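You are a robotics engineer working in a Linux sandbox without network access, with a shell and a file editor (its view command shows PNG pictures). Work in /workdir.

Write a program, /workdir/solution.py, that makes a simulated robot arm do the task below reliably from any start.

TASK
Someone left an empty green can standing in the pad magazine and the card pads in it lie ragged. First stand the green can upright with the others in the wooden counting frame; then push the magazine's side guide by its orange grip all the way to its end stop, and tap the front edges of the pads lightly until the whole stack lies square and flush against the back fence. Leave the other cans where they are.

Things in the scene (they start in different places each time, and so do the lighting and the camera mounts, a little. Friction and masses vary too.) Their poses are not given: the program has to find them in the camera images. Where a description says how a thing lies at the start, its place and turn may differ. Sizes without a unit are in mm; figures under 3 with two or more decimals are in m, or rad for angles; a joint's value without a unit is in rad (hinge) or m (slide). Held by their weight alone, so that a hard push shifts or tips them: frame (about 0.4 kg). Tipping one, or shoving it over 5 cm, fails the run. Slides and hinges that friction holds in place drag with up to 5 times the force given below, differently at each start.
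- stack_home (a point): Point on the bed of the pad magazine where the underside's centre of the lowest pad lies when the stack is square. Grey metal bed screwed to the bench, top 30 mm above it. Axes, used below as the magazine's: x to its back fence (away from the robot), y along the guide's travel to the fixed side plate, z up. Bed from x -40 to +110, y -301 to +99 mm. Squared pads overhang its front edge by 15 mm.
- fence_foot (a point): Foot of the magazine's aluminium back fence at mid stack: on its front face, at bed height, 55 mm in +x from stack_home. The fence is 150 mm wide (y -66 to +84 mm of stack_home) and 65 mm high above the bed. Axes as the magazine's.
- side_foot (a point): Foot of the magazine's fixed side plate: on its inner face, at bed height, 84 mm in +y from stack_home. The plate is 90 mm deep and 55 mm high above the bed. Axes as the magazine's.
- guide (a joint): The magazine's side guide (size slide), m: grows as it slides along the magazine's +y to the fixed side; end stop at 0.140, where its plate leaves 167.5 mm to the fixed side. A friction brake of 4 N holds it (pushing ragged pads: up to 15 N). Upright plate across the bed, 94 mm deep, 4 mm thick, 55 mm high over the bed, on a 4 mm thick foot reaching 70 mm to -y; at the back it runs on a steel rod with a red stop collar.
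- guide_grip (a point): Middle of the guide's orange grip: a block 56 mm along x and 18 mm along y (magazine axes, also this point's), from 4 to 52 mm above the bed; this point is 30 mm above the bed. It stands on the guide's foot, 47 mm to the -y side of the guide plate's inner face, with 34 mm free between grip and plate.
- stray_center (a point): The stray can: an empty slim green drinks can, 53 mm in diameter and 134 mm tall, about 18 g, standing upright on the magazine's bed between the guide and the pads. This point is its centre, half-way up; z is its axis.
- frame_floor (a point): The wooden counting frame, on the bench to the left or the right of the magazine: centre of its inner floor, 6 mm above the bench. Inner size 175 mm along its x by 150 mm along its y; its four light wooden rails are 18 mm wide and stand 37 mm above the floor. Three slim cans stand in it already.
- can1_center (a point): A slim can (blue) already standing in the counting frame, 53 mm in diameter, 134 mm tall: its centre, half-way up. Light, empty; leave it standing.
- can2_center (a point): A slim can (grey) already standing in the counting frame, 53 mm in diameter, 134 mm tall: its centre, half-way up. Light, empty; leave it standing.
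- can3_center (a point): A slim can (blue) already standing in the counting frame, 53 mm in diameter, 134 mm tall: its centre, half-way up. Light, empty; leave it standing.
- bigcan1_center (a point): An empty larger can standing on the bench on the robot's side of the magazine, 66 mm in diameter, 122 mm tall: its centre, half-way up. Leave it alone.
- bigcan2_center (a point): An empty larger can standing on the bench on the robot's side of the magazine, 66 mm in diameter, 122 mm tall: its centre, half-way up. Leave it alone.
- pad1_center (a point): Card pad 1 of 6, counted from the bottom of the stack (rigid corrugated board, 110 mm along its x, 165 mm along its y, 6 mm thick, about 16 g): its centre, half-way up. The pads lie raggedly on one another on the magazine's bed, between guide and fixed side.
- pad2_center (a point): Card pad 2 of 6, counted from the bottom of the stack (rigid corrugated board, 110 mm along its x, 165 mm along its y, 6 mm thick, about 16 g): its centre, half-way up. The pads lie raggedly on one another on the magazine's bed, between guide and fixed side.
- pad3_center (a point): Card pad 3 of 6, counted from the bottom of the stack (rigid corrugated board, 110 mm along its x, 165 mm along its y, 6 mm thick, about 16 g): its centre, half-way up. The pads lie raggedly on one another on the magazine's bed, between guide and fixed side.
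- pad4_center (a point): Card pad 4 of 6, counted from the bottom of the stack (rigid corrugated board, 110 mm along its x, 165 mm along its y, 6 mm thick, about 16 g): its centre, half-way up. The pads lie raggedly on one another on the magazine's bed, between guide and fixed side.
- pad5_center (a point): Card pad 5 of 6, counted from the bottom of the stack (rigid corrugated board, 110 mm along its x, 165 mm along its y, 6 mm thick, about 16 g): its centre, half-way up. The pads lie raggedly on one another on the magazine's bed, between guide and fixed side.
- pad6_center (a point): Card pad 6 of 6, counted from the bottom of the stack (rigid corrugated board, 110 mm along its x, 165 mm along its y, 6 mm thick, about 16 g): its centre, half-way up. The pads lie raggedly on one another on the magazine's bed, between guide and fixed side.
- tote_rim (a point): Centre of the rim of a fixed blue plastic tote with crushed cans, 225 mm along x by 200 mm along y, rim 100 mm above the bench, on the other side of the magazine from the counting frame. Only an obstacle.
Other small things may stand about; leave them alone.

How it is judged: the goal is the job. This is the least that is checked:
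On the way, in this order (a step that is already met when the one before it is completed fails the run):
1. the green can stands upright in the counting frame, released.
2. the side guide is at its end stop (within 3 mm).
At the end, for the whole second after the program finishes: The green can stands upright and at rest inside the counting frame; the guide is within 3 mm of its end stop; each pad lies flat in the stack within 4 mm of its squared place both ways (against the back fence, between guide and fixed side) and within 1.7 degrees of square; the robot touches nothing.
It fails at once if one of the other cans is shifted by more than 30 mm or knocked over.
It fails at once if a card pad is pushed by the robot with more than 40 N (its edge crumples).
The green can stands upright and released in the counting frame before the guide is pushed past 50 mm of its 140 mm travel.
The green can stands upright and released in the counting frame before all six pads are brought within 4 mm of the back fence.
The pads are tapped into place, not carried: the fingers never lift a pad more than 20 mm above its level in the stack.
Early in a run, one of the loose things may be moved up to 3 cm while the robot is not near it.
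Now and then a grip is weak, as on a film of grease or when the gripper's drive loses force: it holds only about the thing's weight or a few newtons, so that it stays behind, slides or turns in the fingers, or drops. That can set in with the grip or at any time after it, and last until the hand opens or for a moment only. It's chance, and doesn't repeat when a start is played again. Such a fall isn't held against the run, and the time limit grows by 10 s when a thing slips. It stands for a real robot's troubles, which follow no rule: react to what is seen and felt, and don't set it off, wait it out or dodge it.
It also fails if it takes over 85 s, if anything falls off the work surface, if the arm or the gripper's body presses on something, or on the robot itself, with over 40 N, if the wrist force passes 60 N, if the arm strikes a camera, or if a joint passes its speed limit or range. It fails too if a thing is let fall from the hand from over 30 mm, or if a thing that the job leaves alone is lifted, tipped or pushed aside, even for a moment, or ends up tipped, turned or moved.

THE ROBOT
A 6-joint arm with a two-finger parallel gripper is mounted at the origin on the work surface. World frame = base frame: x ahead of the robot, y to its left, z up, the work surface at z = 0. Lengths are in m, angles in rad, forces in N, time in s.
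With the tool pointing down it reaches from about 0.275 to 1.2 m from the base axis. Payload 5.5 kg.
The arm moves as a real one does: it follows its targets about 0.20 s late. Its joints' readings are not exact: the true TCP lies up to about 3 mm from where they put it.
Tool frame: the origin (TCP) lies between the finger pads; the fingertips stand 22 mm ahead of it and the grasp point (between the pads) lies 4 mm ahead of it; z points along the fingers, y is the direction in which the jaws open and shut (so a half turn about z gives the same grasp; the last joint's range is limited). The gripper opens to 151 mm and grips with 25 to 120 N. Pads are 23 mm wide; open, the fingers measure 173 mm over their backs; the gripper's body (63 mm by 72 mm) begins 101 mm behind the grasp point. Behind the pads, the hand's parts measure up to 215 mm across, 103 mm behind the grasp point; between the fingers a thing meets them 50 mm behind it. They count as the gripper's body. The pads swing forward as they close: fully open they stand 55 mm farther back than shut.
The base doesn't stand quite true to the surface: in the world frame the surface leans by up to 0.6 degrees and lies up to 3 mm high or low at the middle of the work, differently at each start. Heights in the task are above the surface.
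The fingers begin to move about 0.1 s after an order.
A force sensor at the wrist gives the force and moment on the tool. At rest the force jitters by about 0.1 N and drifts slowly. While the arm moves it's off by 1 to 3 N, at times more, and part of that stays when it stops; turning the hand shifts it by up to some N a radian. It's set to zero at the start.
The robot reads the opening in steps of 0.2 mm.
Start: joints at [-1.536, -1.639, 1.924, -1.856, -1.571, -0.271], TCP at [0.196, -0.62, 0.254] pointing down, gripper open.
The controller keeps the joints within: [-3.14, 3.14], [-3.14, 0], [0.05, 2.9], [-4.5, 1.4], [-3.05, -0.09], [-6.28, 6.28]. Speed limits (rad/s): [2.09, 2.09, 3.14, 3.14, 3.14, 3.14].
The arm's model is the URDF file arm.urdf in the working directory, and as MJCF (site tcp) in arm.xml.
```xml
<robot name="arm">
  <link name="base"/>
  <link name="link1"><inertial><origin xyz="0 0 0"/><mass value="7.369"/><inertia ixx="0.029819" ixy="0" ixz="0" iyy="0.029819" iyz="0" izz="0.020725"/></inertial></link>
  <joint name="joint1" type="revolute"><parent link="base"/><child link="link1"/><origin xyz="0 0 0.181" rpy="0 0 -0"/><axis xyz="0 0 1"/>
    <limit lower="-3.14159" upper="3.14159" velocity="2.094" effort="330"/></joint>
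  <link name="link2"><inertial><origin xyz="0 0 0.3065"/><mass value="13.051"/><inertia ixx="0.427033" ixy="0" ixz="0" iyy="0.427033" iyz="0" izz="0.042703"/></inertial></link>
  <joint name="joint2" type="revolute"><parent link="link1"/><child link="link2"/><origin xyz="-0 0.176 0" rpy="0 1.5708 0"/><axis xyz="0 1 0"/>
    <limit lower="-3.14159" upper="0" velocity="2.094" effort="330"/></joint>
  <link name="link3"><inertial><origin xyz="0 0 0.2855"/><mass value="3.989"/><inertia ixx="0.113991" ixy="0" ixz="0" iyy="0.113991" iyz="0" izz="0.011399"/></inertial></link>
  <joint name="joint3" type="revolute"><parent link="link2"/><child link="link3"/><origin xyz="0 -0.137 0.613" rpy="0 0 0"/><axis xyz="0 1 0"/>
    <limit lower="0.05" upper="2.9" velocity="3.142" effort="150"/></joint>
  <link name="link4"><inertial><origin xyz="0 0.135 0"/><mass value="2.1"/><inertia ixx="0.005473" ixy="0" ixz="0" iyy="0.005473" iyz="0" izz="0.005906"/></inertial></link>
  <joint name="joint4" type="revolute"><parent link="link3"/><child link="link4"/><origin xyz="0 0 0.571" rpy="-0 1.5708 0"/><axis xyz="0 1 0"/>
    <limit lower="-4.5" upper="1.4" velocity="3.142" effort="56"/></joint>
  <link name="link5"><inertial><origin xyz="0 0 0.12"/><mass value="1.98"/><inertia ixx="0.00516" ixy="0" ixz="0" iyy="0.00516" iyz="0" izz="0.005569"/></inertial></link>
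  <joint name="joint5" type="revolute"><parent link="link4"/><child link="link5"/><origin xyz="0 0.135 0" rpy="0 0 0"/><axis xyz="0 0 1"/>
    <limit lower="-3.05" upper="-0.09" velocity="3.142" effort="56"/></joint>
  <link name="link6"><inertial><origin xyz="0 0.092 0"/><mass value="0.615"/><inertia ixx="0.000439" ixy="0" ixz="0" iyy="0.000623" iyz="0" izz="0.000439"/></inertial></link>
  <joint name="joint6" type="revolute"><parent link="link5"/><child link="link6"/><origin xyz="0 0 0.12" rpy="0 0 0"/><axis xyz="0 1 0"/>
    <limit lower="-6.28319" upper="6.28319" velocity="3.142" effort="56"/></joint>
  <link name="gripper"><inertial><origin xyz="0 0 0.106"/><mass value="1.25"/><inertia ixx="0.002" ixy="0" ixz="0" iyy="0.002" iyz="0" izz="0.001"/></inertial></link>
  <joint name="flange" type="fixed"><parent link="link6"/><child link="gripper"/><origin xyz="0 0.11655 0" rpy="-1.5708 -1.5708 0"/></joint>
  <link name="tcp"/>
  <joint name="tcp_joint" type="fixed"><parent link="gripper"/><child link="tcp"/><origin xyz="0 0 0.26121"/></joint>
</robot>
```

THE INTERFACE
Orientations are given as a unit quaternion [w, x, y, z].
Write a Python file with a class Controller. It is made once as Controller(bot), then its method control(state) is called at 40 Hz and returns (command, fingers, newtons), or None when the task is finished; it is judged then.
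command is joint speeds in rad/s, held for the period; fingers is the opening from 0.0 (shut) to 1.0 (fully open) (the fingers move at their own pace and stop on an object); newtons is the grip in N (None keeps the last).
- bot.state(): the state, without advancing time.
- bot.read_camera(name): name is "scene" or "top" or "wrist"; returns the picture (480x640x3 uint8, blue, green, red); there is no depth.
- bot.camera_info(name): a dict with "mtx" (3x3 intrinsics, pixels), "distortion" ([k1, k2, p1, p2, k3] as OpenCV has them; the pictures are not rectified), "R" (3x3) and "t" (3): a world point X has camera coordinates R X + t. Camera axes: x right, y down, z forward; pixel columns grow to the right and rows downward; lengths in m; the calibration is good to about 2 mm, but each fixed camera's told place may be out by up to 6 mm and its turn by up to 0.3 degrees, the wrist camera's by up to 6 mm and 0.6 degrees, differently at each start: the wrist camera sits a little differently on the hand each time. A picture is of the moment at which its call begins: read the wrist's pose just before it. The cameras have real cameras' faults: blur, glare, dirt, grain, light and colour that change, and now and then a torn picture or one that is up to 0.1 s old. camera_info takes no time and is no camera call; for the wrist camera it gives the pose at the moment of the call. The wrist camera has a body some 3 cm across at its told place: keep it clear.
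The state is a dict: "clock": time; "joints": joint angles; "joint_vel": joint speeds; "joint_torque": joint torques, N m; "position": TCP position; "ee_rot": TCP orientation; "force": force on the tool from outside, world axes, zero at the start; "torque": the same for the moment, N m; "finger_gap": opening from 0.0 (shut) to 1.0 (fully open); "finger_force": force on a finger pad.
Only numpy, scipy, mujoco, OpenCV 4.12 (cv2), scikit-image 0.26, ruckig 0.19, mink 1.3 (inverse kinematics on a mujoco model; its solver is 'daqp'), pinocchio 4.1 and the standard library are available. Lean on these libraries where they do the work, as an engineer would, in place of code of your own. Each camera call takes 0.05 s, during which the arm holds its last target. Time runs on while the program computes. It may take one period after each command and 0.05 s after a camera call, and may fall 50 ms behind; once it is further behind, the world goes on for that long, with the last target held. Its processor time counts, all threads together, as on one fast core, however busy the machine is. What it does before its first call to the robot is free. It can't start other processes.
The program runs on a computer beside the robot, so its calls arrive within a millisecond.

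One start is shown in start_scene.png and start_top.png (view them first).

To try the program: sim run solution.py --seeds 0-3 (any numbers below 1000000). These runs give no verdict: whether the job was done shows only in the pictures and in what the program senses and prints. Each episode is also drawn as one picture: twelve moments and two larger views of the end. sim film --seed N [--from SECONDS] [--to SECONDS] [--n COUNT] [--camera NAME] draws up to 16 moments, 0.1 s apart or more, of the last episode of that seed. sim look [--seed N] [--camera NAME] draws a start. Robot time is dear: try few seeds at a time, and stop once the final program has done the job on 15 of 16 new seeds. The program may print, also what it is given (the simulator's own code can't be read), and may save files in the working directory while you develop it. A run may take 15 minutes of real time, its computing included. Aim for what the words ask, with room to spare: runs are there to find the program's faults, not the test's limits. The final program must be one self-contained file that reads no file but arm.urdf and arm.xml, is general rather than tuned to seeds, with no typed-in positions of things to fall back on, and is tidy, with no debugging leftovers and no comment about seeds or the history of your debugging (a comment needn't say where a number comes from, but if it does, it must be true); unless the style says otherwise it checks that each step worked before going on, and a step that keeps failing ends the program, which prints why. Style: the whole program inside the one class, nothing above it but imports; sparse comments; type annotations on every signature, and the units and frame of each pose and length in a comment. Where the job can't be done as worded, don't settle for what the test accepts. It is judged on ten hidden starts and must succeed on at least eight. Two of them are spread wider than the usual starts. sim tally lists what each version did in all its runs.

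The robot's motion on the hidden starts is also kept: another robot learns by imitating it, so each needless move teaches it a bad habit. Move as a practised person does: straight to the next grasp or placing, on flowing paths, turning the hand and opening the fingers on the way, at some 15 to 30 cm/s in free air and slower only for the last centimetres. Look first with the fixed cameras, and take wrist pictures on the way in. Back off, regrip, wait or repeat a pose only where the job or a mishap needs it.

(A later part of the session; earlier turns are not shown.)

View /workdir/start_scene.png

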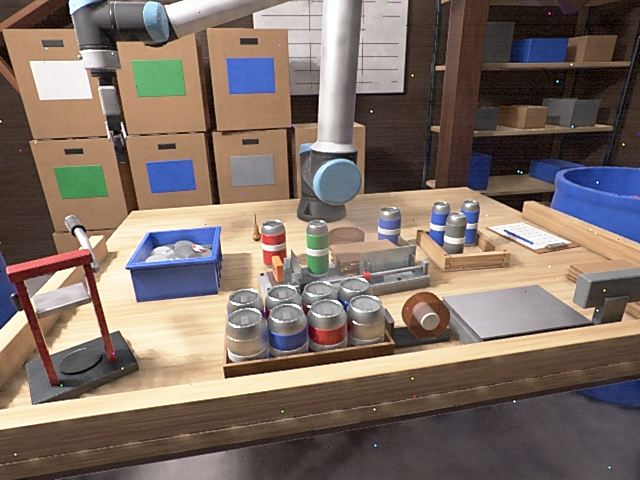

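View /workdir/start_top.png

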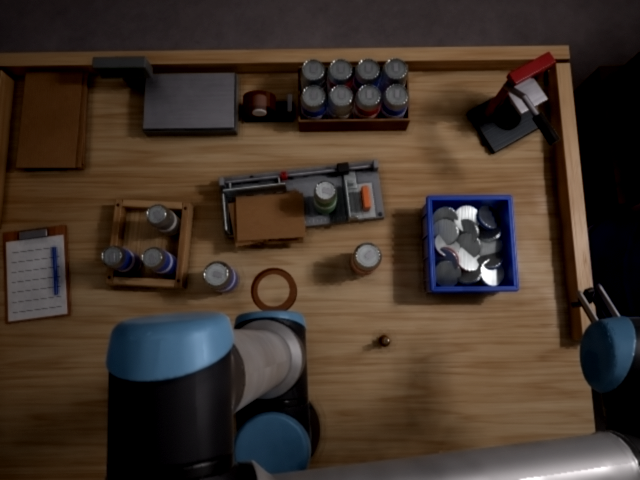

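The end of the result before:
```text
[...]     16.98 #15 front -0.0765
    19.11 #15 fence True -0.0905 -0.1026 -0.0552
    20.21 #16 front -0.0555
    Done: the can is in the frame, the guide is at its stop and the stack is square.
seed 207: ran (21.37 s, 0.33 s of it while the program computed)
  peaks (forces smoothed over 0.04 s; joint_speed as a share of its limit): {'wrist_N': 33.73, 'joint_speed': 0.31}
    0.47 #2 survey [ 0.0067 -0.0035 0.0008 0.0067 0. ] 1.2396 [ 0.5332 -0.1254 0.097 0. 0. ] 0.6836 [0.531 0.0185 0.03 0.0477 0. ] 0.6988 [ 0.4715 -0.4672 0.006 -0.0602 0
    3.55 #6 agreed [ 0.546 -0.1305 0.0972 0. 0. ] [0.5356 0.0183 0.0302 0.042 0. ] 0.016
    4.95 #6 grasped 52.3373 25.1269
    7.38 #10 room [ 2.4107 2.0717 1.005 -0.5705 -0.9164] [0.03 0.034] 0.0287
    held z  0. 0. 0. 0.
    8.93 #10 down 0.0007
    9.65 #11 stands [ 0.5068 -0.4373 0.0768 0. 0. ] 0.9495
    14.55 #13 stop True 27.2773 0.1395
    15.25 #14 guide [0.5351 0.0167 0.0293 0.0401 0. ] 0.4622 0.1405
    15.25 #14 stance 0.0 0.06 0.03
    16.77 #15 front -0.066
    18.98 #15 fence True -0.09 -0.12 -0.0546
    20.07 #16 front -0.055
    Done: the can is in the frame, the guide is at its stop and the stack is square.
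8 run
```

```bash
cd /workdir && wc solution.py && sed -n 1,420p solution.py
```

```bash
cd /workdir && sed -n 421,800p solution.py
```

```bash
cd /workdir && sed -n '801,$p' solution.py; ls pics | tail -30
```

```text
  948  5859 52084 solution.py
import itertools
from collections import deque
from collections.abc import Callable, Generator, Sequence
from types import SimpleNamespace
from typing import Any

import cv2
import mink
import mujoco
import numpy as np
import ruckig
from scipy.spatial.transform import Rotation


class Controller:
    """Stands the green can in the frame, pushes the guide home and taps the pads square.

    Lengths are in m, angles in rad, times in s and forces in N, unless a comment says mm.
    A pose is (x, y, z, yaw, tilt), in the world frame unless a comment names another: a turn about
    z, then about the turned y. The hand's pose is the TCP's, with the fingers down at tilt 0;
    a can's is its centre's; the magazine's is stack_home's and the frame's is frame_floor's.
    The job is a generator that yields once per control period.
    """

    class Slipped(Exception):
        """The can has left the fingers."""

    Step = Generator[None, None, Any]

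    PERIOD, LAG = 0.025, 0.2
    JOINT_SPEED = 0.8 * np.array([2.09, 2.09, 3.14, 3.14, 3.14, 3.14])  # rad/s
    FAST, NEAR, SLOW, CREEP = 0.28, 0.16, 0.09, 0.009  # m/s
    GRIP = 25.0
    TRIES = 3
    UP = np.array([0.0, 0.0, 1.0])

    # The hand, m, tool frame.
    FULL_GAP, SHUT_TIP, LINK, WRIST = 0.151, 0.022, 0.0793, 0.378
    FINGER_WIDTH, FINGER_THICKNESS = 0.023, 0.011
    LINKAGE_HALF_WIDTH, LINKAGE_OUT = 0.024, 0.035  # along x; along y beyond a pad's face

    # Cans and counting frame, m; the frame's FLOOR, a carried can's foot (CLEAR) and
    # the TCP while searching (LOOKOUT) are heights above the bench.
    CAN_RADIUS, CAN_HALF = 0.0265, 0.067
    GRASP_DEPTH, CAN_OPENING = 0.042, 0.085
    FLOOR, CLEAR, LOOKOUT = 0.006, 0.162, 0.28
    UPRIGHT = 0.15  # rad; a can that tilts less stands
    ROOM = np.array([0.0875, 0.075]) - CAN_RADIUS  # for a can's axis, either way from frame_floor

    # The magazine, m; BED is above the bench, the rest is in the magazine's frame.
    BED, TRAVEL = 0.030, 0.140
    GRIP_X, GRIP_FACE = 0.007, -0.2795
    STACK_FRONT, STACK_TOP, STACK_HALF = -0.055, 0.036, 0.0825
    RAGGED_FRONT = -0.095  # room to allow for the ragged pads

    # Things that may stand in front of the stack, m.
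    BIG_CAN_RADIUS, BIG_CAN_HALF, ROLL_RADIUS = 0.033, 0.061, 0.050

    def __init__(self, bot: Any) -> None:
        cv2.setNumThreads(1)
        self.bot = bot
        self.arm = mink.Configuration(mujoco.MjModel.from_xml_path("arm.xml"))
        self.reach = mink.FrameTask("tcp", "site", position_cost=1.0, orientation_cost=1.0)
        self.build_outlines()
        self.lens_maps: dict[str, tuple] = {}
        self.mount = np.eye(4)  # corrects the wrist camera's told pose, tool frame
        self.spots = self.lattice([*self.ROOM + 0.004], [0.002, 0.002])  # can poses in the frame's frame
        self.spots[:, 2] = self.CAN_HALF
        self.evidence = np.zeros(len(self.spots))  # for a can standing at each spot
        self.obstacles: list[tuple[np.ndarray, float]] = []  # centre and radius, magazine frame

        self.state = bot.state()
        self.joints = np.array(self.state["joints"])
        self.goal = self.hand(self.state)
        self.trail: deque[dict] = deque([self.state], maxlen=5)
        self.strokes: list[SimpleNamespace] = []
        self.lead = 0.0
        self.gap = self.FULL_GAP
        self.holding = False
        self.job = self.run()

    def control(self, state: dict) -> tuple[np.ndarray, float, float] | None:
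        self.state = state
        self.trail.append(state)
        try:
            if self.holding and state["finger_gap"] * self.FULL_GAP < 1.5 * self.CAN_RADIUS:
                self.job.throw(self.Slipped())
            else:
                next(self.job)
        except StopIteration:
            return None
        except RuntimeError as reason:
            print(f"Stopped: {reason}")
            return None
        wanted = self.solve(self.planned(self.now() + self.PERIOD + self.lead))
        speeds = (wanted - self.joints) / self.PERIOD
        speeds /= max(1.0, np.max(np.abs(speeds) / self.JOINT_SPEED))
        self.joints = self.joints + speeds * self.PERIOD
        return speeds, self.gap / self.FULL_GAP, self.GRIP

    def note(self, *a: Any) -> None:
        pass

    # ------------------------------------------------------------------ the job

    def run(self) -> Step:
        yield from self.survey()
        yield from self.move_can()
        for _ in range(self.TRIES):
            if (yield from self.push_guide()):
                break
        else:
            raise RuntimeError("the guide doesn't reach its end stop")
        for _ in range(self.TRIES):
            if (yield from self.tap_pads()):
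                break
        else:
            raise RuntimeError("the pads don't come flush against the fence")
        print("Done: the can is in the frame, the guide is at its stop and the stack is square.")

    def survey(self) -> Step:
        """Finds everything with the fixed cameras and calibrates the wrist camera on the fingers."""
        for _ in range(2 * self.TRIES):
            wrist = self.picture("wrist", hide_hand=False)
            mount, fingers = self.fit([self.seen_from(wrist, self.tool(wrist.state))], self.fingers_outline,
                                      np.zeros(5), (0.009, 0.009, 0.006, 0.012), (0.0015, 0.0015, 0.003, 0.012))
            views = top, _ = self.picture("top"), self.picture("scene")
            self.can, can = self.find_can_on_bed(views)
            middle = np.array([0.0, -0.16, self.CAN_HALF])  # between guide and pads, magazine frame
            pose, _ = self.fit([top], self.magazine_outline - middle, self.can,
                               (0.06, 0.06, 0, 0.56), (0.006, 0.006, 0, 0.035))
            self.magazine = self.offset(pose, -middle)
            self.magazine, magazine = self.fit_magazine(top, rise=0.0)
            sides = [self.find_frame(views, pose[:2] + shift) for shift in ((-0.07, -0.35), (-0.07, 0.45))]
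            self.frame, frame = max(sides, key=lambda found: found[1])
            self.note('survey', mount, fingers, self.can, can, self.magazine, magazine, self.frame, frame, min(f[1] for f in sides))
            if fingers > 0.7 and min(can, magazine) > 0.35 and frame > 0.55:
                self.mount = self.transform(mount)
                self.slide = self.find_guide(top, self.magazine, -0.005, 0.05)
                self.first_views = views
                for view in views:
                    self.watch_frame(view, reach=0.012, weight=0.5, chance=0.25)
                self.note('others', self.slide, self.framed_cans()[:, :2])
                return
            yield
        raise RuntimeError("the cameras don't show the can, the magazine, the frame and the fingers")

    def move_can(self) -> Step:
        self.can_home = self.can
        for _ in range(self.TRIES + 1):
            try:
                if self.can[4] > self.UPRIGHT:
                    yield from self.stand_can_up()
                if (yield from self.pick_can()) and (yield from self.place_can()):
                    return
            except self.Slipped:
                self.note('SLIPPED')
                self.holding = False
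                self.halt()
            yield from self.find_can_again()
            if self.stands_in_frame(self.can):
                return
        raise RuntimeError("the green can doesn't get into the frame")

    def pick_can(self) -> Step:
        """Grasps the standing can from above; False if it isn't seen or the hand is blocked."""

        def above(height: float) -> np.ndarray:
            return np.r_[self.can[:3] + height * self.UP, self.magazine[3], 0]

        self.move(above(0.18), self.FAST)
        yield from self.until(1.0)
        self.gap = self.CAN_OPENING
        yield from self.until(0.3)
        # The can is measured in the magazine's frame, where a picture's age doesn't matter.
        place = self.to_local(self.magazine, self.can[:3])
        places, slides, magazines = [], [], []
        for _ in range(3 * self.TRIES):
            view = yield from self.glance()
            magazine, bed = self.fit_magazine(view)
            if bed > 0.5:
                magazines.append((magazine, bed, view))
                slides.append(self.find_guide(view, magazine, -0.005, 0.06))
            yield
            local = self.seen_from(view, self.transform(magazine if bed > 0.5 else self.magazine))
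            can, score = self.fit([local], self.can_outline, np.r_[place, 0, 0], (0.048, 0.048), (0.003, 0.003))
            self.note('can', can, score, magazine, bed, slides[-1:])
            if score > 0.55:
                places.append(can[:3])
                place = np.median(places[-3:], axis=0)
                if magazines:
                    self.magazine, self.slide = self.agreed(magazines), np.median(slides)
                self.can = np.r_[self.offset(self.magazine, place)[:3], 0, 0]
                self.move(above(self.CAN_HALF + 0.04 if len(places) > 1 else 0.18), self.NEAR)
            if len(places) > 3 and np.linalg.norm(can[:3] - place) < 0.004:
                break
            yield from self.wait(0.07)
        else:
            return False
        if np.linalg.norm(self.can - self.can_home) < 0.05:
            self.can_home = self.can
        self.note('agreed', self.can, self.magazine, self.slide)
        self.hang = self.CAN_HALF - self.GRASP_DEPTH + self.tip(2 * self.CAN_RADIUS)  # TCP over can centre
        yield from self.until(0.3)
        if (yield from self.press([(above(self.hang), self.SLOW)], -self.UP, self.load(-self.UP) + 6, 0.05)):
            return False
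        yield from self.grasp()
        return True

    def grasp(self) -> Step:
        self.gap = 0.0
        end = self.now() + 1.0
        while self.state["finger_force"] < 0.6 * self.GRIP and self.now() < end:
            yield
        self.note('grasped', self.state["finger_gap"] * 151, self.state["finger_force"])
        self.holding = True
        yield

    def release(self, opening: float) -> Step:
        self.holding = False
        self.gap = opening
        yield from self.wait(0.15)

    def place_can(self) -> Step:
        """Carries the can to the free spot and sets it down; True if it is seen standing there."""
        floor = self.magazine[2] - self.BED + self.FLOOR
        self.frame[2] = floor
        # The camera's side of the hand turns to lead the way, so that it sees into the frame.
        heading = np.sign(self.frame[1] - self.can[1])
        spot = self.free_spot(heading)
        frames = []

        def over_spot(foot_height: float) -> np.ndarray:
            return np.r_[spot[:2], foot_height + self.CAN_HALF + self.hang, spot[3], 0]

        def look(foot_height: float) -> Controller.Step:
            nonlocal spot
            view = yield from self.glance()
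            frame, score = self.watch_frame(view, reach=0.048, weight=1.0, chance=0.45)
            yield
            self.watch_held_can(view)
            if score > 0.4:
                frames.append((frame, score, view))
                self.frame = self.agreed(frames[-3:])
                spot = self.free_spot(heading)
            self.note('frame', frame, score, self.framed_cans()[:, :2], spot)
            self.move(over_spot(foot_height), self.NEAR)

        self.move(np.r_[self.goal[:2], over_spot(self.CLEAR)[2], self.goal[3:]], self.FAST)
        yield from self.until(0.4)
        self.move(over_spot(self.CLEAR), self.FAST)
        arrival = self.now() + self.time_left()
        for seconds_before in (1.0, 0.7, 0.4):
            yield from self.wait(arrival - seconds_before - self.now())
            yield from look(self.CLEAR)

        for _ in range(self.TRIES):
            yield from self.until(0.2)
            if frames:
                self.move(over_spot(0.07), self.NEAR)
                yield from self.wait(0.3)
                yield from look(0.07)
                yield from self.until(0.35)
                yield from self.set_down(over_spot(floor), 0.007)
                if self.goal[2] > over_spot(floor + 0.012)[2]:
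                    self.watch_held_can((yield from self.glance()))
                self.note('down', self.state["position"][2] - over_spot(floor)[2])
                if self.goal[2] < over_spot(floor + 0.012)[2]:
                    break
                self.move(over_spot(self.CLEAR), self.NEAR)
                yield from self.until(0.2)
            yield from look(self.CLEAR)
        else:
            raise RuntimeError("no free spot is found in the counting frame")

        yield from self.release(2 * self.CAN_RADIUS + 0.013)
        self.move(np.r_[self.goal[:2], self.CLEAR + self.SHUT_TIP + 0.01, self.goal[3:]], self.FAST)
        yield from self.until(0.35)
        for _ in range(self.TRIES):
            view = yield from self.glance()
            can, score = self.fit([view], self.can_outline, np.r_[spot[:3], 0, 0],
                                  (0.012, 0.012, 0.008), (0.003, 0.003, 0.008))
            self.note('stands', can, score)
            if score > 0.55 and self.stands_in_frame(can):
                return True
        return False

    def set_down(self, pose: np.ndarray, doubt: float) -> Step:
        """Lowers the held can until it lands, expected at a hand pose give or take `doubt` m."""
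        up = np.r_[self.UP, 0, 0]
        if not (yield from self.press([(pose + doubt * up, self.NEAR)], -self.UP, self.load(-self.UP) + 5, 0.12)):
            self.move(pose - 2 * doubt * up, 1.3 * self.CREEP)
            # Once the pace is steady a lighter touch counts, as a weak grip passes on little force.
            if not (yield from self.guard(-self.UP, self.load(-self.UP) + 5, self.time_left() - 0.4)):
                yield from self.guard(-self.UP, self.load(-self.UP) + 1.5, -self.LAG)

    def push_guide(self) -> Step:
        """Pushes the grip with the shut fingers until the end stop is felt; True if it is seen there."""

        def behind_grip(slide: float, tip_height: float = 0.032) -> np.ndarray:
            y = self.GRIP_FACE + slide - self.FINGER_THICKNESS
            return self.offset(self.magazine, (self.GRIP_X, y, tip_height + self.SHUT_TIP))

        start = self.slide - 0.01
        self.move(behind_grip(start, max(0.1, self.goal[2] - self.magazine[2] - self.SHUT_TIP)), self.FAST)
        if self.first_views:
            views = (yield from self.glance("top")), (yield from self.glance("scene"))
            self.gap = 0.0
            yield from self.find_obstacles(views)
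            yield from self.find_obstacles(self.first_views)
            self.first_views = ()
        yield from self.until(0.35)
        if (yield from self.press([(behind_grip(start), self.NEAR)], -self.UP, self.load(-self.UP) + 8, 0.1)):
            raise RuntimeError("something is in the way behind the guide's grip")

        along = self.transform(self.magazine)[:3, 1]
        most, drags = 35.0, []
        self.move(behind_grip(max(start, self.TRAVEL - 0.022)), self.SLOW)
        while self.time_left() > 0.25 and self.load(along) < most:
            drags.append(self.load(along))
            yield
        limit = min(np.median(drags) + 15, most) if len(drags) > 20 else most
        stopped = yield from self.press([(behind_grip(self.TRAVEL - 0.007), 0.035),
                                         (behind_grip(self.TRAVEL + 0.008), self.CREEP)], along, limit)
        pushed = self.to_local(self.magazine, self.state["position"])[1] + self.FINGER_THICKNESS - self.GRIP_FACE
        self.note('stop', stopped, limit, pushed)
        self.move(behind_grip(pushed - 0.008), self.SLOW)
        yield from self.until(0.2)
        self.move(behind_grip(pushed - 0.008, 0.1), self.FAST)
        yield from self.until(0.35)
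        for _ in range(self.TRIES):
            view = yield from self.glance()
            magazine, score = self.fit_magazine(view)
            self.slide = self.find_guide(view, magazine, -0.005, self.TRAVEL + 0.005)
            self.note('guide', magazine, score, self.slide)
            if stopped and self.slide > self.TRAVEL - 0.003:
                return True
        self.slide = min(self.slide, pushed)
        return False

    def tap_pads(self) -> Step:
        """Taps the stack's front with the sides of both fingers; True if it is felt and seen flush."""
        middle, spread, farthest = self.tap_stance()
        low, over = 0.001, 0.055  # of the fingertips above the bed

        def before_stack(front: float, height: float) -> np.ndarray:
            return self.offset(self.magazine, (front - self.FINGER_WIDTH / 2, middle, height + self.tip(spread)))

        self.gap = spread
        if self.goal[2] > before_stack(0, over + 0.02)[2]:
            self.move(before_stack(self.RAGGED_FRONT + 0.005, 0.1), self.FAST)
            yield from self.until(0.25)
            self.move(before_stack(self.RAGGED_FRONT + 0.005, over), self.NEAR)
            yield from self.until(0.2)
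        # Lower pads can stand out some mm more than shows from above; obstacles may leave less room.
        front = self.find_stack_front((yield from self.glance()))
        self.note('front', front)
        start = max(min(front - 0.014, self.RAGGED_FRONT + 0.005), min(farthest, max(front - 0.009, self.RAGGED_FRONT)))
        self.move(before_stack(start, over), self.NEAR)
        yield from self.until(0.35)
        if (yield from self.press([(before_stack(start, low), self.NEAR)], -self.UP, self.load(-self.UP) + 6, 0.1)):
            raise RuntimeError("something is in the way in front of the pads")

        inward = self.transform(self.magazine)[:3, 0]
        felt = yield from self.press([(before_stack(self.STACK_FRONT - 0.005, low), 0.05),
                                      (before_stack(self.STACK_FRONT + 0.007, low), self.CREEP)],
                                     inward, self.load(inward) + 6)
        reached = self.to_local(self.magazine, self.state["position"])[0] + self.FINGER_WIDTH / 2
        self.note('fence', felt, start, farthest, reached)
        self.move(before_stack(min(start, reached - 0.01), low), self.NEAR)
        yield from self.wait(0.12)
        self.move(before_stack(min(start, reached - 0.01), over), self.FAST)
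        yield from self.until(-0.15)
        front = self.find_stack_front((yield from self.glance()))
        self.note('front', front)
        return felt and reached > self.STACK_FRONT - 0.005 and abs(front - reached) < 0.005

    def tap_stance(self) -> tuple[float, float, float]:
        """Where to tap, near the middle and clear of obstacles; m, magazine frame.

        Returns the hand's y, its opening, and the least x that the fingers' front may come down at.
        """
        middle, spread = (self.lattice((0.05, 0.05), (0.005, 0.005))[:, :2] + (0, 0.05)).T
        room = np.full(len(middle), 0.03)
        for (x, y, _), radius in self.obstacles:
            ahead = self.RAGGED_FRONT - self.FINGER_WIDTH / 2 - x
            if radius == self.ROLL_RADIUS:  # low: only the fingers can meet it
                aside = np.abs(np.abs(y - middle) - (spread + self.FINGER_THICKNESS) / 2) - self.FINGER_THICKNESS / 2
                ahead -= self.FINGER_WIDTH / 2
            else:  # tall: the linkage can meet it
                aside = np.abs(y - middle) - spread / 2 - self.LINKAGE_OUT
                ahead -= self.LINKAGE_HALF_WIDTH
            room = np.minimum(room, np.hypot(max(ahead, 0), np.maximum(aside, 0)) - radius)
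        on_stack = np.abs(middle) + spread / 2 + self.FINGER_THICKNESS < self.STACK_HALF - 0.005
        best = np.argmax(np.minimum(room, 0.012) - 0.08 * np.abs(middle) - 0.04 * np.abs(spread - 0.06) + on_stack)
        self.note('stance', middle[best], spread[best], room[best])
        return middle[best], spread[best], self.RAGGED_FRONT - room[best] + 0.005

    # ------------------------------------------------------------------ after a slip

    def find_can_again(self) -> Step:
        """Rises, lets the can come to rest and finds it, standing, leaning or lying."""

        def viewpoint(point: np.ndarray) -> np.ndarray:
            return np.r_[point[:2], self.LOOKOUT, self.magazine[3], 0]

        self.move(np.r_[self.goal[:2], self.LOOKOUT, self.goal[3:]], self.FAST)
        yield from self.until(0.3)
        self.gap = 0.12
        self.move(viewpoint(self.goal), self.FAST)
        elsewhere = itertools.cycle((self.frame, self.can_home))
        previous = np.zeros(5)
        for _ in range(3 * self.TRIES):
            yield from self.settle()
            wrist = self.picture("wrist")
            point, green = self.find_green([wrist, self.picture("top"), self.picture("scene")])
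            self.note('green', point, green)
            if green < 0.3:
                self.move(viewpoint(next(elsewhere)), self.FAST)
            elif np.linalg.norm(viewpoint(point) - self.goal) > 0.06:
```

```text
                self.move(viewpoint(point), self.FAST)
            else:
                can, score = self.fit_loose_can(wrist, point)
                self.note('loose', can, score)
                standing = abs(can[4]) < self.UPRIGHT
                if score > 0.7 and (standing or np.linalg.norm((can - previous)[:3]) < 0.004):
                    self.can = np.r_[can[:2], self.ground(can) + self.CAN_HALF, 0, 0] if standing else can
                    return
                previous = can
        raise RuntimeError("the green can slipped and can't be found at rest")

    def stand_can_up(self) -> Step:
        """Grasps the fallen can near its lid and turns it upright onto its first place on the bed."""
        lean = self.can[4]
        # The hand shares the turn between grasping and setting down, and ends up leaning over the pads.
        tilt = -max(0.0, lean - 1.0)
        last_yaw = self.magazine[3] + np.pi / 2
        yaw = (self.can[3] - last_yaw + np.pi / 4) % (2 * np.pi) + last_yaw - 1.25 * np.pi
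        self.gap = 0.068
        grasps = [self.offset(np.r_[self.offset(self.can, (0, 0, towards_lid))[:3], yaw, tilt],
                              (0, 0, self.tip(2 * self.CAN_RADIUS) - depth))
                  for depth, towards_lid in itertools.product((0.014, 0.006), (0.03, 0.015, 0.0, -0.015))]
        grasp = max(grasps, key=lambda pose: min(self.headroom(pose), 0.002))
        self.note('grasps', [round(float(self.headroom(g)), 3) for g in grasps])
        wrist_radius = np.linalg.norm(self.offset(grasp, (0, 0, self.WRIST))[:2])
        if lean > 1.9 or wrist_radius < 0.24 or self.headroom(grasp) < -0.02:
            raise RuntimeError("the green can has fallen where the hand can't stand it up")

        before = self.offset(grasp, (0, 0, 0.04))
        self.move(np.r_[before[:2], self.LOOKOUT - 0.06, before[3:]], self.FAST)
        yield from self.until(0.2)
        yield from self.press([(before, self.NEAR), (grasp, 1.5 * self.CREEP)], -self.UP, self.load(-self.UP) + 4, 0.0)
        self.hang = 0.0
        yield from self.grasp()

        stand = np.r_[self.can_home[:3], last_yaw, tilt + lean]
        stand = self.offset(stand, -self.to_local(self.goal, self.can[:3]))
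        self.move(np.r_[self.goal[:2], self.LOOKOUT, self.goal[3:]], self.NEAR)
        yield from self.until(0.6)
        self.move(np.r_[stand[:2], self.LOOKOUT, stand[3:]], self.FAST)
        yield from self.until(0.1)
        yield from self.set_down(stand, 0.014)
        self.note('stood', self.state['position'] - stand[:3])
        yield from self.release(self.CAN_OPENING)
        self.move(np.r_[self.goal[:2], self.LOOKOUT, self.goal[3:]], self.NEAR)
        yield from self.until(0.4)
        self.can = self.can_home

    def ground(self, can: np.ndarray) -> float:
        """World height of what a standing can stands on, m: the pads, the bed, or else about the bench."""
        x, y, z = self.to_local(self.magazine, can[:3])
        if -0.07 < x < 0.11 and -0.3 < y < 0.1:
            return self.magazine[2] + (self.STACK_TOP if z > self.CAN_HALF + 0.02 else 0.0)
        return self.magazine[2] - self.BED + self.FLOOR / 2

    def headroom(self, hand: np.ndarray) -> float:
        """Least height of the fingers and their linkage over the known things beneath them, m."""
        inner, tip = self.gap / 2, -self.tip(self.gap)
        corners = [(0.012, inner + y, tip) for y in (0, self.FINGER_THICKNESS)]
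        corners += [(self.LINKAGE_HALF_WIDTH, inner + self.LINKAGE_OUT, tip + z) for z in (0.055, 0.08)]
        points = np.array([self.offset(hand, (sx * x, sy * y, z))[:3]
                           for x, y, z in corners for sx in (-1, 0, 1) for sy in (-1, 1)])
        # Blocks as (x from, x to, y from, y to, top), mm, in the frame of the pose they go with.
        fixed = [(-40, 110, -301, 99, 0), (78, 102, -301, 99, 36), (55, 80, -66, 84, 65), (-39, 51, 84, 88, 55),
                 (-85, 55, -100, 84, 36)]
        guide = [(-40, 54, -228, -223, 55), (-21, 35, -280, -261, 52)]
        rails = [(-106, -87, -93, 93, 37), (87, 106, -93, 93, 37), (-106, 106, -93, -75, 37), (-106, 106, 75, 93, 37)]
        cans = [(x - 24, x + 24, y - 24, y + 24, 134) for x, y in 1000 * self.framed_cans()[:, :2]]
        least = points[:, 2].min() - (self.magazine[2] - self.BED)
        for pose, blocks in ((self.magazine, fixed), (self.offset(self.magazine, (0, self.slide, 0)), guide),
                             (self.frame, rails + cans)):
            x, y, z = 1000 * self.to_local(pose, points).T
            for x0, x1, y0, y1, top in blocks:
                over = (x > x0 - 4) & (x < x1 + 4) & (y > y0 - 4) & (y < y1 + 4)
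                least = np.min((z[over] - top) / 1000, initial=least)
        return least

    # ------------------------------------------------------------------ the free spot

    def watch_frame(self, view: SimpleNamespace, reach: float, weight: float, chance: float) -> tuple[np.ndarray, float]:
        """Fits the frame in one view. Spots that match a can better than chance gain evidence."""
        frame, score = self.fit([view], self.frame_outline, self.frame, (reach, reach, 0, 2.5 * reach),
                                (0.004, 0.004, 0, 0.04))
        if score > 0.9 * chance:
            local = self.seen_from(view, self.transform(frame))
            axes = self.spots[:, None, :3] + np.outer(np.linspace(-0.04, self.CAN_HALF, 5), self.UP)
            seen = self.sample(local, view.clear, axes)
            self.evidence += weight * seen * (self.match([local], self.can_outline, self.spots, 1) - chance * seen)
        return frame, score

    def framed_cans(self) -> np.ndarray:
        """Poses of the three cans that explain the evidence best, in the frame's frame."""
        peaks = self.peaks(self.spots, self.evidence, 0.018, 14)
        apart = np.linalg.norm(self.spots[peaks, None] - self.spots[peaks], axis=2) > 1.9 * self.CAN_RADIUS
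        triples = np.array(list(itertools.combinations(range(len(peaks)), 3)))
        possible = apart[triples, np.roll(triples, 1, axis=1)].all(axis=1)
        best = np.argmax(np.where(possible, self.evidence[peaks][triples].sum(axis=1), -np.inf))
        self.dbg = self.evidence[peaks][:5]
        return self.spots[peaks][triples[best]]

    def free_spot(self, heading: float) -> np.ndarray:
        """Pose for the can that best clears rails and cans; its yaw gives the fingers room."""
        cans = self.framed_cans()
        to_cans = np.linalg.norm(self.spots[:, None] - cans, axis=2) - 2 * self.CAN_RADIUS - 0.016
        to_rails = self.ROOM - np.abs(self.spots[:, :2])
        spot = self.spots[np.exp(-np.c_[to_cans, to_rails] / 0.005).sum(axis=1).argmin()]
        poses = spot + np.outer(heading * np.linspace(0, np.pi / 2, 31), (0, 0, 0, 1, 0))
        hand = np.array([self.FINGER_WIDTH / 2 + 0.003, self.CAN_RADIUS + 0.022])  # half sizes, tool frame
        beyond = np.abs([self.to_local(pose, cans[:, :3])[:, :2] for pose in poses]) - hand
        gaps = np.linalg.norm(np.maximum(beyond, 0), axis=2).min(axis=1) - self.CAN_RADIUS
        yaw = poses[np.argmin(np.exp(-gaps / 0.005) + (poses[:, 3] - heading) ** 2), 3]
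        self.note('   room', self.dbg, spot[:2], gaps.max())
        return self.offset(self.frame, spot[:3]) + [0, 0, 0, yaw, 0]

    def stands_in_frame(self, can: np.ndarray) -> bool:
        x, y, z = self.to_local(self.frame, can[:3])
        return abs(can[4]) < self.UPRIGHT and abs(z - self.CAN_HALF) < 0.02 and all(np.abs([x, y]) < self.ROOM + 0.008)

    # ------------------------------------------------------------------ motion

    def now(self) -> float:
        return self.bot.state()["clock"]

    def tip(self, gap: float) -> float:
        """How far the fingertips stand ahead of the TCP at this opening, m."""
        return self.SHUT_TIP - self.LINK + np.sqrt(self.LINK**2 - (gap / 2) ** 2)

    def move(self, goal: np.ndarray, speed: float) -> None:
        """Starts a straight stroke to a hand pose. Strokes that overlap in time blend."""
        shift = goal - self.goal
        length = max(np.linalg.norm(shift[:3]), 0.22 * np.linalg.norm(shift[3:]))
        if length < 1e-5:
            return
        limits = ruckig.InputParameter(1)
        limits.target_position = [length]
        limits.max_velocity, limits.max_acceleration, limits.max_jerk = [speed], [0.9], [5.0]
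        profile = ruckig.Trajectory(1)
        ruckig.Ruckig(1).calculate(limits, profile)
        start = self.now()
        self.strokes = [s for s in self.strokes if s.end > start]
        self.strokes.append(SimpleNamespace(start=start, end=start + profile.duration, profile=profile,
                                            length=length, way=shift / length))
        self.goal = np.array(goal)

    def planned(self, time: float) -> np.ndarray:
        return self.goal - sum(s.way * (s.length - s.profile.at_time(time - s.start)[0][0])
                               for s in self.strokes if s.end > time)

    def solve(self, pose: np.ndarray) -> np.ndarray:
        self.reach.set_target(mink.SE3.from_matrix(self.transform(pose) @ np.diag([1, -1, -1, 1])))
        self.arm.update(self.joints)
        for _ in range(2):
            self.arm.integrate_inplace(mink.solve_ik(self.arm, [self.reach], 1.0, "daqp", 1e-8), 1.0)
        return self.arm.q

    def time_left(self) -> float:
        return max((s.end for s in self.strokes), default=0.0) - self.now()

    def wait(self, seconds: float) -> Step:
        end = self.now() + seconds
        while self.now() < end:
            yield

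    def until(self, seconds_left: float) -> Step:
        while self.time_left() > seconds_left:
            yield

    def settle(self) -> Step:
        yield from self.until(0.0)
        yield from self.wait(1.5 * self.LAG)

    def halt(self) -> None:
        """Drops the strokes under way and leaves the target where it is."""
        self.goal = self.planned(self.now())
        self.strokes = []

    def load(self, way: np.ndarray) -> float:
        """Force against a push along a world direction, N."""
        return -self.state["force"] @ way

    def guard(self, way: np.ndarray, limit: float, seconds_left: float) -> Step:
        """Lets the strokes run; if the load passes the limit, stops the hand there and returns True."""
        while self.time_left() > seconds_left:
            if self.load(way) > limit:
                self.halt()
                self.goal[:3] = self.state["position"] - 0.0005 * way
                return True
            yield
        return False

    def press(self, legs: list, way: np.ndarray, limit: float, seconds_left: float = -LAG) -> Step:
        """Runs (hand pose, speed) legs under guard; True if the load stopped them."""
        for count, (goal, speed) in enumerate(legs, start=1):
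            self.move(goal, speed)
            if (yield from self.guard(way, limit, seconds_left if count == len(legs) else 0.12)):
                return True
        return False

    # ------------------------------------------------------------------ geometry

    @staticmethod
    def tool(state: dict) -> np.ndarray:
        """The tool frame in the world frame, 4 x 4."""
        frame = np.eye(4)
        frame[:3, :3] = Rotation.from_quat(state["ee_rot"], scalar_first=True).as_matrix()
        frame[:3, 3] = state["position"]
        return frame

    def hand(self, state: dict) -> np.ndarray:
        x, y, z = self.tool(state)[:3, 0]
        return np.r_[state["position"], np.arctan2(y, x), -np.arcsin(z)]

    @staticmethod
    def transform(pose: np.ndarray) -> np.ndarray:
        """4 x 4 matrix of a pose, or of each pose in an array."""
        x, y, z, yaw, tilt = pose.T
        cy, sy, ct, st, zero = np.cos(yaw), np.sin(yaw), np.cos(tilt), np.sin(tilt), 0 * x
        rows = [[cy * ct, -sy, cy * st, x], [sy * ct, cy, sy * st, y], [-st, zero, ct, z], [zero, zero, zero, zero + 1]]
        return np.moveaxis(np.array(rows), (0, 1), (-2, -1))

    def offset(self, pose: np.ndarray, shift: Sequence) -> np.ndarray:
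        """The pose shifted along its own axes."""
        return np.r_[pose[:3] + self.transform(pose)[:3, :3] @ shift, pose[3:]]

    def to_local(self, pose: np.ndarray, points: np.ndarray) -> np.ndarray:
        return (points - pose[:3]) @ self.transform(pose)[:3, :3]

    @staticmethod
    def lattice(reach: Sequence, step: Sequence) -> np.ndarray:
        """Grid of pose offsets; parts of the pose that are left out or given no step stay at 0."""
        axes = [s * np.arange(-round(r / s), round(r / s) + 1) if s else [0.0] for r, s in zip(reach, step)]
        return np.stack(np.meshgrid(*axes, *[[0.0]] * (5 - len(axes))), axis=-1).reshape(-1, 5)

    def build_outlines(self) -> None:
        """The visible edges of each thing as short segments, m; written in mm in the thing's frame."""

        def segments(lines: list, length: float) -> np.ndarray:
            pieces = []
            for line in lines:
                for a, b in itertools.pairwise(np.array(line, float)):
                    count = max(1, round(np.linalg.norm(b - a) / length))
                    pieces += itertools.pairwise(np.linspace(a, b, count + 1))
            return np.array(pieces) / 1000

        def box(x0: float, x1: float, y0: float, y1: float, z: float) -> list:
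            return [(x0, y0, z), (x1, y0, z), (x1, y1, z), (x0, y1, z), (x0, y0, z)]

        def arc(radius: float, z: float, degrees: float, count: int) -> np.ndarray:
            angles = np.radians(np.linspace(-degrees, degrees, count))
            return np.c_[radius * np.cos(angles), radius * np.sin(angles), np.full(count, z)]

        # The fully open fingers, tool frame.
        self.fingers_outline = segments([line for s in (-1, 1) for line in (
            [(11.5, s * 84, -35.5), (11.5, s * 75.5, -35.5), (-11.5, s * 75.5, -35.5), (-11.5, s * 75.5, -47)],
            [(10.7, s * 85.3, -37), (10.7, s * 85.3, -63)])], 1.5)
        # Lid, label bands and flanks, with x towards the camera.
        self.can_outline = segments(
            [arc(21.8, 67, 180, 21)] + [arc(26.7, z, 65, 9) for z in (-57, -9.5, 6.5, 43.5)]
            + [[(3, s * 26.7, -47), (3, s * 26.7, 48)] for s in (-1, 1)], 9)
        self.big_can_outline = segments(
            [arc(27, 61, 180, 21)] + [arc(33, z, 65, 9) for z in (-53, -10, 6, 41)]
            + [[(3, s * 33, -41), (3, s * 33, 40)] for s in (-1, 1)], 9)
        # The top of a roll of tape; origin on the bench.
        self.roll_outline = segments([arc(50, 45, 180, 30), arc(38, 45, 180, 30)], 20)
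        # Long edges of bed and fence; short ones of bed, side plate, fence ribs and stop collar, weighing more.
        self.magazine_outline = np.vstack([
            segments([[(-40, -301, 0), (-40, -110, 0)], [(110, -301, 0), (110, 99, 0)], box(55, 58, -66, 84, 65)], 11),
            segments([[(-40, -301, 0), (110, -301, 0)], [(60, 99, 0), (110, 99, 0)], box(-39, 51, 84, 88, 55),
                      box(60, 80, -54, -50, 45), box(60, 80, 67, 71, 45), box(80, 100, -71, -57, 22)], 5)])
        # Grip, plate and carriage at slide 0, magazine frame.
        self.guide_outline = segments(
            [box(-21, 35, -279.5, -261.5, 52), box(-40, 54, -227.5, -223.5, 55), box(79, 101, -241, -211, 34)], 5)
        # The rails' tops and their four screws.
        self.frame_outline = segments(
            [box(-87.5, 87.5, -75, 75, 37), box(-105.5, 105.5, -93, 93, 37)]
            + [arc(3.7, 37, 180, 6) + (x, y, 0) for x in (-91, 91) for y in (-84, 84)], 12)
        # A pad's front edge, and a short stretch of its side edge.
        self.pad_front = segments([[(0, -70, 0), (0, 70, 0)]], 3)
        self.pad_side = segments([[(-3, 0, 0), (3, 0, 0)]], 0.75)

    # ------------------------------------------------------------------ pictures

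    def glance(self, name: str = "wrist") -> Step:
        """A picture on the move. The target runs ahead first, as the call holds it still."""
        self.lead = self.PERIOD
        try:
            yield
        finally:
            self.lead = 0.0
        view = self.picture(name)
        yield
        return view

    def picture(self, name: str, hide_hand: bool = True) -> SimpleNamespace:
        """A rectified picture, its world-to-pixel matrix and its edge fields from sharp to blurred."""
        state, info = self.bot.state(), self.bot.camera_info(name)
        image = self.bot.read_camera(name)
        if name not in self.lens_maps:
            self.lens_maps[name] = cv2.initUndistortRectifyMap(
                info["mtx"], info["distortion"], None, info["mtx"], image.shape[1::-1], cv2.CV_16SC2)
        image = cv2.remap(image, *self.lens_maps[name], cv2.INTER_LINEAR, borderMode=cv2.BORDER_REPLICATE)
        view = SimpleNamespace(image=image, state=state, trail=list(self.trail), clear=np.ones(image.shape[:2], np.uint8),
                               matrix=info["mtx"] @ np.c_[info["R"], info["t"]])

        # Edge direction as a double-angle vector, scaled by the local contrast.
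        smooth = cv2.GaussianBlur(cv2.sqrt(image.astype(np.float32) + 4), (0, 0), 0.8)
        dx, dy = cv2.Sobel(smooth, -1, 1, 0), cv2.Sobel(smooth, -1, 0, 1)
        xx, yy, xy = (cv2.transform(a * b, np.ones((1, 3))) for a, b in ((dx, dx), (dy, dy), (dx, dy)))
        energy = xx + yy + 1e-6
        contrast = cv2.GaussianBlur(energy, (0, 0), 3) + 3 * np.median(energy[::5, ::5]) + 0.05
        scale = cv2.sqrt(energy * contrast)
        field = cv2.merge([(yy - xx) / scale, -2 * xy / scale])

        if name == "wrist":
            tool = self.tool(state)
            view.matrix = view.matrix @ tool @ self.mount @ np.linalg.inv(tool)
            if hide_hand:
                self.mask_hand(view, field)
        view.fields = [field, 1.3 * cv2.GaussianBlur(field, (0, 0), 1.2), 2 * cv2.GaussianBlur(field, (0, 0), 2.5)]
        return view

    def mask_hand(self, view: SimpleNamespace, field: np.ndarray) -> None:
        """Wipes the fingers' edges from the field, and marks what the hand and a held can hide."""
        local = self.seen_from(view, self.tool(view.state))

        def cover(corners: list, half_width: float) -> np.ndarray:
            points = np.array([(x, y, z) for y, z in corners for x in (-half_width, half_width)])  # tool frame
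            return cv2.convexHull(self.project(local, points).astype(np.int32))

        gap = view.state["finger_gap"] * self.FULL_GAP
        inner, tip = gap / 2, self.tip(gap)
        pad = list(itertools.product((inner - 0.001, inner + 0.013), (tip + 0.001, tip - 0.04)))
        links = [(inner, tip - 0.04), (inner + self.LINKAGE_OUT, tip - 0.05), (0.0, -0.1), (self.LINKAGE_OUT, -0.14)]
        for side, (corners, half_width) in itertools.product((-1, 1), ((pad, 0.013), (links, self.LINKAGE_HALF_WIDTH))):
            polygon = cover([(side * y, z) for y, z in corners], half_width)
            cv2.fillConvexPoly(field, polygon, (0, 0))
            cv2.fillConvexPoly(view.clear, polygon, 0)
        if self.holding:
            can = list(itertools.product((-inner, inner), (self.hang - self.CAN_HALF, self.hang + self.CAN_HALF)))
            cv2.fillConvexPoly(view.clear, cover(can, 0.9 * self.CAN_RADIUS), 0)

    @staticmethod
    def seen_from(view: SimpleNamespace, frame: np.ndarray) -> SimpleNamespace:
        """The same view, taking points in the given frame (4 x 4 in the world frame)."""
        return SimpleNamespace(**{**vars(view), "matrix": view.matrix @ frame})

    @staticmethod
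    def project(view: SimpleNamespace, points: np.ndarray) -> np.ndarray:
        rays = points @ view.matrix[:, :3].T + view.matrix[:, 3]
        return (rays[..., :2] / rays[..., 2:]).astype(np.float32)

    def sample(self, view: SimpleNamespace, picture: np.ndarray, points: np.ndarray) -> np.ndarray:
        """The picture's mean value at each row of points."""
        return cv2.remap(picture, self.project(view, points), None, cv2.INTER_NEAREST).mean(axis=1)

    def match(self, views: Sequence, outline: np.ndarray, poses: np.ndarray, blur: int) -> np.ndarray:
        """How well the outline lies on edges at each pose: about 0 by chance, 1 for a clear match."""
        ends = [np.c_[outline[:, k], np.ones(len(outline))].T.astype(np.float32) for k in (0, 1)]
        scores = np.zeros(len(poses))
        for view, first in itertools.product(views, range(0, len(poses), 500)):
            frames = self.transform(poses[first:first + 500])
            if outline is self.can_outline or outline is self.big_can_outline:
                eye = -np.linalg.solve(view.matrix[:, :3], view.matrix[:, 3])
                x, y, _ = np.einsum("ni,nij->jn", eye - frames[:, :3, 3], frames[:, :3, :3])
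                frames = frames @ self.transform(np.outer(np.arctan2(y, x), (0, 0, 0, 1, 0)))
            matrices = (view.matrix @ frames).astype(np.float32)
            (u0, v0), (u1, v1) = ((r[:, 0] / r[:, 2], r[:, 1] / r[:, 2]) for r in (matrices @ e for e in ends))
            edge = cv2.remap(view.fields[blur], (u0 + u1) / 2, (v0 + v1) / 2, cv2.INTER_LINEAR)
            du, dv = u1 - u0, v1 - v0
            along = (edge[..., 0] * (du * du - dv * dv) + edge[..., 1] * 2 * du * dv) / (du * du + dv * dv + 1e-6)
            scores[first:first + 500] += along.mean(axis=1) / len(views)
        return scores

    def fit(self, views: Sequence, outline: np.ndarray, guess: np.ndarray, reach: Sequence,
            step: Sequence, bonus: Callable | None = None) -> tuple[np.ndarray, float]:
        """Best pose within reach of the guess, and its match: a grid search, then ever finer steps."""
        poses = guess + self.lattice(reach, step)
        scores = self.match(views, outline, poses, 2) + (bonus(poses) if bonus else 0)
        best = poses[self.peaks(poses, scores, 1.5 * step[0], 5)]
        around = self.lattice(step, step)
```

```text
        for share, blur in ((0.7, 1), (0.5, 1), (0.35, 1), (0.25, 0), (0.15, 0), (0.08, 0), (0.04, 0)):
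            poses = best[:, None] + share * around
            scores = self.match(views, outline, poses.reshape(-1, 5), blur).reshape(len(best), -1)
            best = poses[np.arange(len(best)), scores.argmax(axis=1)]
            if blur == 0:
                best = best[[scores.max(axis=1).argmax()]]
        return best[0], scores.max()

    @staticmethod
    def peaks(poses: np.ndarray, scores: np.ndarray, apart: float, count: int) -> list[int]:
        """Indices of the best poses that lie at least `apart` m from each other in x or y."""
        found, left = [], scores.copy()
        while len(found) < count and left.max() > -np.inf:
            found.append(left.argmax())
            x, y = poses[found[-1], :2]
            left[(np.abs(poses[:, 0] - x) < apart) & (np.abs(poses[:, 1] - y) < apart)] = -np.inf
        return found

    def agreed(self, sightings: list) -> np.ndarray:
        """Of a thing's (pose, match, wrist view) sightings, the pose that the others bear out best.

        A picture may be a little old, so each sighting stands for one place per recent hand pose.
        """
        places = np.array([pose[:3] for pose, _, _ in sightings])
        misses = np.array([-0.008 * score for _, score, _ in sightings])
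        for place, (_, _, view) in zip(places, sightings):
            in_hand = np.linalg.solve(self.tool(view.state), np.r_[place, 1])
            options = np.array([self.tool(state) @ in_hand for state in view.trail])[:, :3]
            miss = np.linalg.norm(places[:, None] - options, axis=2) + 0.1 * np.linalg.norm(options - place, axis=1)
            misses += np.minimum(miss.min(axis=1), 0.007)
        return sightings[misses.argmin()][0].copy()

    # ------------------------------------------------------------------ finding things

    @staticmethod
    def greenness(view: SimpleNamespace) -> np.ndarray:
        """How green each pixel is, 0 to 1."""
        blue, green, red = cv2.split(cv2.GaussianBlur(view.image, (0, 0), 1).astype(np.float32))
        return np.clip(5 * (green - np.maximum(red, blue)) / (green + 20), 0, 1)

    def work_area(self, height: float) -> np.ndarray:
        """Poses all over the bench in front of the robot, at one height."""
        return np.array([0.52, 0, height, 0, 0]) + self.lattice((0.28, 0.65), (0.006, 0.006))

    def find_can_on_bed(self, views: Sequence) -> tuple[np.ndarray, float]:
        poses = self.work_area(self.BED + self.CAN_HALF)
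        label = poses[:, None, :3] + np.outer((-0.047, -0.032, -0.017, 0.013, 0.023, 0.033), self.UP)
        green = np.mean([self.sample(view, self.greenness(view), label) for view in views], axis=0)
        likely = np.argsort(-green)[:400]
        best = likely[np.argmax(self.match(views, self.can_outline, poses[likely], 2) + green[likely])]
        return self.fit(views, self.can_outline, poses[best], (0.006, 0.006), (0.003, 0.003))

    def find_frame(self, views: Sequence, near: np.ndarray) -> tuple[np.ndarray, float]:
        """The frame near a world (x, y), and the match of its rails plus that of three cans in it."""
        reach, cell = np.array([0.22, 0.225]), 0.005
        poses = np.r_[near, self.FLOOR + self.CAN_HALF, 0, 0] + self.lattice(reach, (cell, cell))
        cans = self.match(views, self.can_outline, poses, 2).reshape(round(2 * reach[1] / cell) + 1, -1)
        cans = cv2.dilate(cans.astype(np.float32), np.ones((7, 7)))
        quarters = np.array([(x, y, 0, 1) for x in (-0.044, 0.044) for y in (-0.04, 0.04)])

        def filled(frames: np.ndarray) -> np.ndarray:
            cells = ((quarters @ self.transform(frames).transpose(0, 2, 1))[..., :2] - near + reach) / cell
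            return np.sort(cv2.remap(cans, cells.astype(np.float32), None, cv2.INTER_NEAREST))[:, 1:].mean(axis=1)

        frame, rails = self.fit(views, self.frame_outline, np.r_[near, self.FLOOR, 0, 0],
                                (0.14, 0.15, 0, 0.35), (0.009, 0.009, 0, 0.07), filled)
        return frame, rails + filled(frame[None])[0]

    def find_obstacles(self, views: Sequence) -> Step:
        """Notes a roll of tape or a big can near the stack's front, from the top and scene views."""
        magazine, _ = self.fit_magazine(views[0], rise=0.0)
        for outline, radius, height, cameras in ((self.roll_outline, self.ROLL_RADIUS, 0, views[:1]),
                                                 (self.big_can_outline, self.BIG_CAN_RADIUS, self.BIG_CAN_HALF, views)):
            yield
            local = [self.seen_from(view, self.transform(magazine)) for view in cameras]
            guess = np.array([-0.105 - radius, 0, height - self.BED, 0, 0])
            pose, score = self.fit(local, outline, guess, (0.04, 0.14), (0.004, 0.004))
            self.note('obstacle', radius, pose, score)
            if score > 0.4:
                self.obstacles.append((pose[:3], radius))
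        yield

    def find_green(self, views: Sequence) -> tuple[np.ndarray, float]:
        """The point above the bench that is greenest in all views together, and their summed greenness."""
        ball = 0.014 * np.vstack([np.eye(3), -np.eye(3)])
        found = []
        for height in (0.03, 0.06, 0.09):
            points = self.work_area(height)[:, :3]
            green = sum(self.sample(view, self.greenness(view), points[:, None] + ball) for view in views)
            found.append((points[green.argmax()], green.max()))
        return max(found, key=lambda f: f[1])

    def fit_loose_can(self, view: SimpleNamespace, point: np.ndarray) -> tuple[np.ndarray, float]:
        """The can's pose near a world point on its label, at any height and turn, and its match."""
        places = np.r_[point[:2], 0.03, 0, 0] + self.lattice((0.048, 0.048, 0.03), (0.004, 0.004, 0.03))
        turns = [(0.0, 0.0), *itertools.product(np.arange(0, 2 * np.pi, np.pi / 20), (0.4, 0.8, 1.2, np.pi / 2))]
        green = self.greenness(view)
        found = []
        for yaw, tilt in turns:
            poses = places + (0, 0, self.CAN_HALF * np.cos(tilt) + self.CAN_RADIUS * np.sin(tilt), yaw, tilt)
            label = poses[:, None, :3] + np.outer((-0.045, -0.025, 0.02), self.transform(poses[0])[:3, 2])
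            poses = poses[self.sample(view, green, label) > (0.6 if tilt > 0.5 else -1)]
            if len(poses):
                scores = self.match([view], self.can_outline, poses, 2)
                found.append((poses[scores.argmax()], scores.max()))
        fits = []
        for pose, score in sorted(found, key=lambda fit: -fit[1])[:8]:
            turn = 0.08 if pose[4] else 0
            for _ in range(2):
                pose, score = self.fit([view], self.can_outline, pose, (0.003, 0.003, 0.012, turn, turn),
                                       (0.003, 0.003, 0.006, turn, turn))
            fits.append((pose, score))
        return max(fits, key=lambda fit: fit[1])

    def watch_held_can(self, view: SimpleNamespace) -> None:
        """Follows the can if it slides down in the fingers."""
        local = self.seen_from(view, self.transform(self.hand(view.state)))
        can, score = self.fit([local], self.can_outline, np.array([0, 0, -self.hang - 0.015, 0, 0]),
                              (0.008, 0, 0.021, 0, 0.1), (0.002, 0, 0.003, 0, 0.05))
        self.note('   held', can, score, self.hang)
        if score > 0.6 and -can[2] > self.hang + 0.008:
            self.hang = -can[2]

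    def fit_magazine(self, view: SimpleNamespace, rise: float = 0.012) -> tuple[np.ndarray, float]:
        """The magazine near where it is believed to be, and up to `rise` m higher or lower."""
        return self.fit([view], self.magazine_outline, self.magazine, (0.024, 0.024, rise, 0.02),
                        (0.004, 0.004, rise / 2, 0.02))

    def find_guide(self, view: SimpleNamespace, magazine: np.ndarray, least: float, most: float) -> float:
        """The guide's slide, m, searched between two values."""
        slides = np.arange(least, most, 0.0005)
        local = self.seen_from(view, self.transform(magazine))
        return slides[self.match([local], self.guide_outline, np.outer(slides, (0, 1, 0, 0, 0)), 1).argmax()]

    def find_stack_front(self, view: SimpleNamespace) -> float:
        """The magazine's x of the foremost pad edge in sight, m, taken to lie at the stack's top.

        The bench's grain runs like the front edges, so the side edges tell how far the pads reach.
        """
        local = [self.seen_from(view, self.transform(self.magazine))]
        xs = np.arange(-0.05, -0.125, -0.001)
        ys = np.outer((-1, 1), np.arange(0.068, 0.088, 0.0005)).ravel()  # lower pads show further in
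        poses = np.zeros((len(xs), len(ys), 5)) + (0, 0, self.STACK_TOP, 0, 0)
        poses[..., 0], poses[..., 1] = xs[:, None], ys
        sides = self.match(local, self.pad_side, poses.reshape(-1, 5), 0).reshape(len(xs), -1).max(axis=1)
        end = xs[np.argmax(np.r_[sides[:-1] < 0.5, True])]
        poses = np.array([end + 0.002, 0, self.STACK_TOP, 0, 0]) + self.lattice((0.005, 0, 0, 0.048), (0.0005, 0, 0, 0.008))
        return poses[self.match(local, self.pad_front, poses, 0).argmax(), 0]
film_76_26.png
film_76_37.png
film_76_5.png
film_76_52.png
film_79_12.png
film_79_37.png
film_79_5.png
film_81_100.png
film_81_101.png
film_84_101.png
film_84_102.png
film_84_103.png
film_92_200.png
film_92_201.png
film_92_202.png
film_92_203.png
film_92_204.png
film_92_205.png
film_92_206.png
film_92_207.png
look_1.png
look_2.png
look_3.png
look_4.png
look_5.png
look_6.png
part_0_5.png
part_1_37.png
part_2_37.png
part_3_37.png
```

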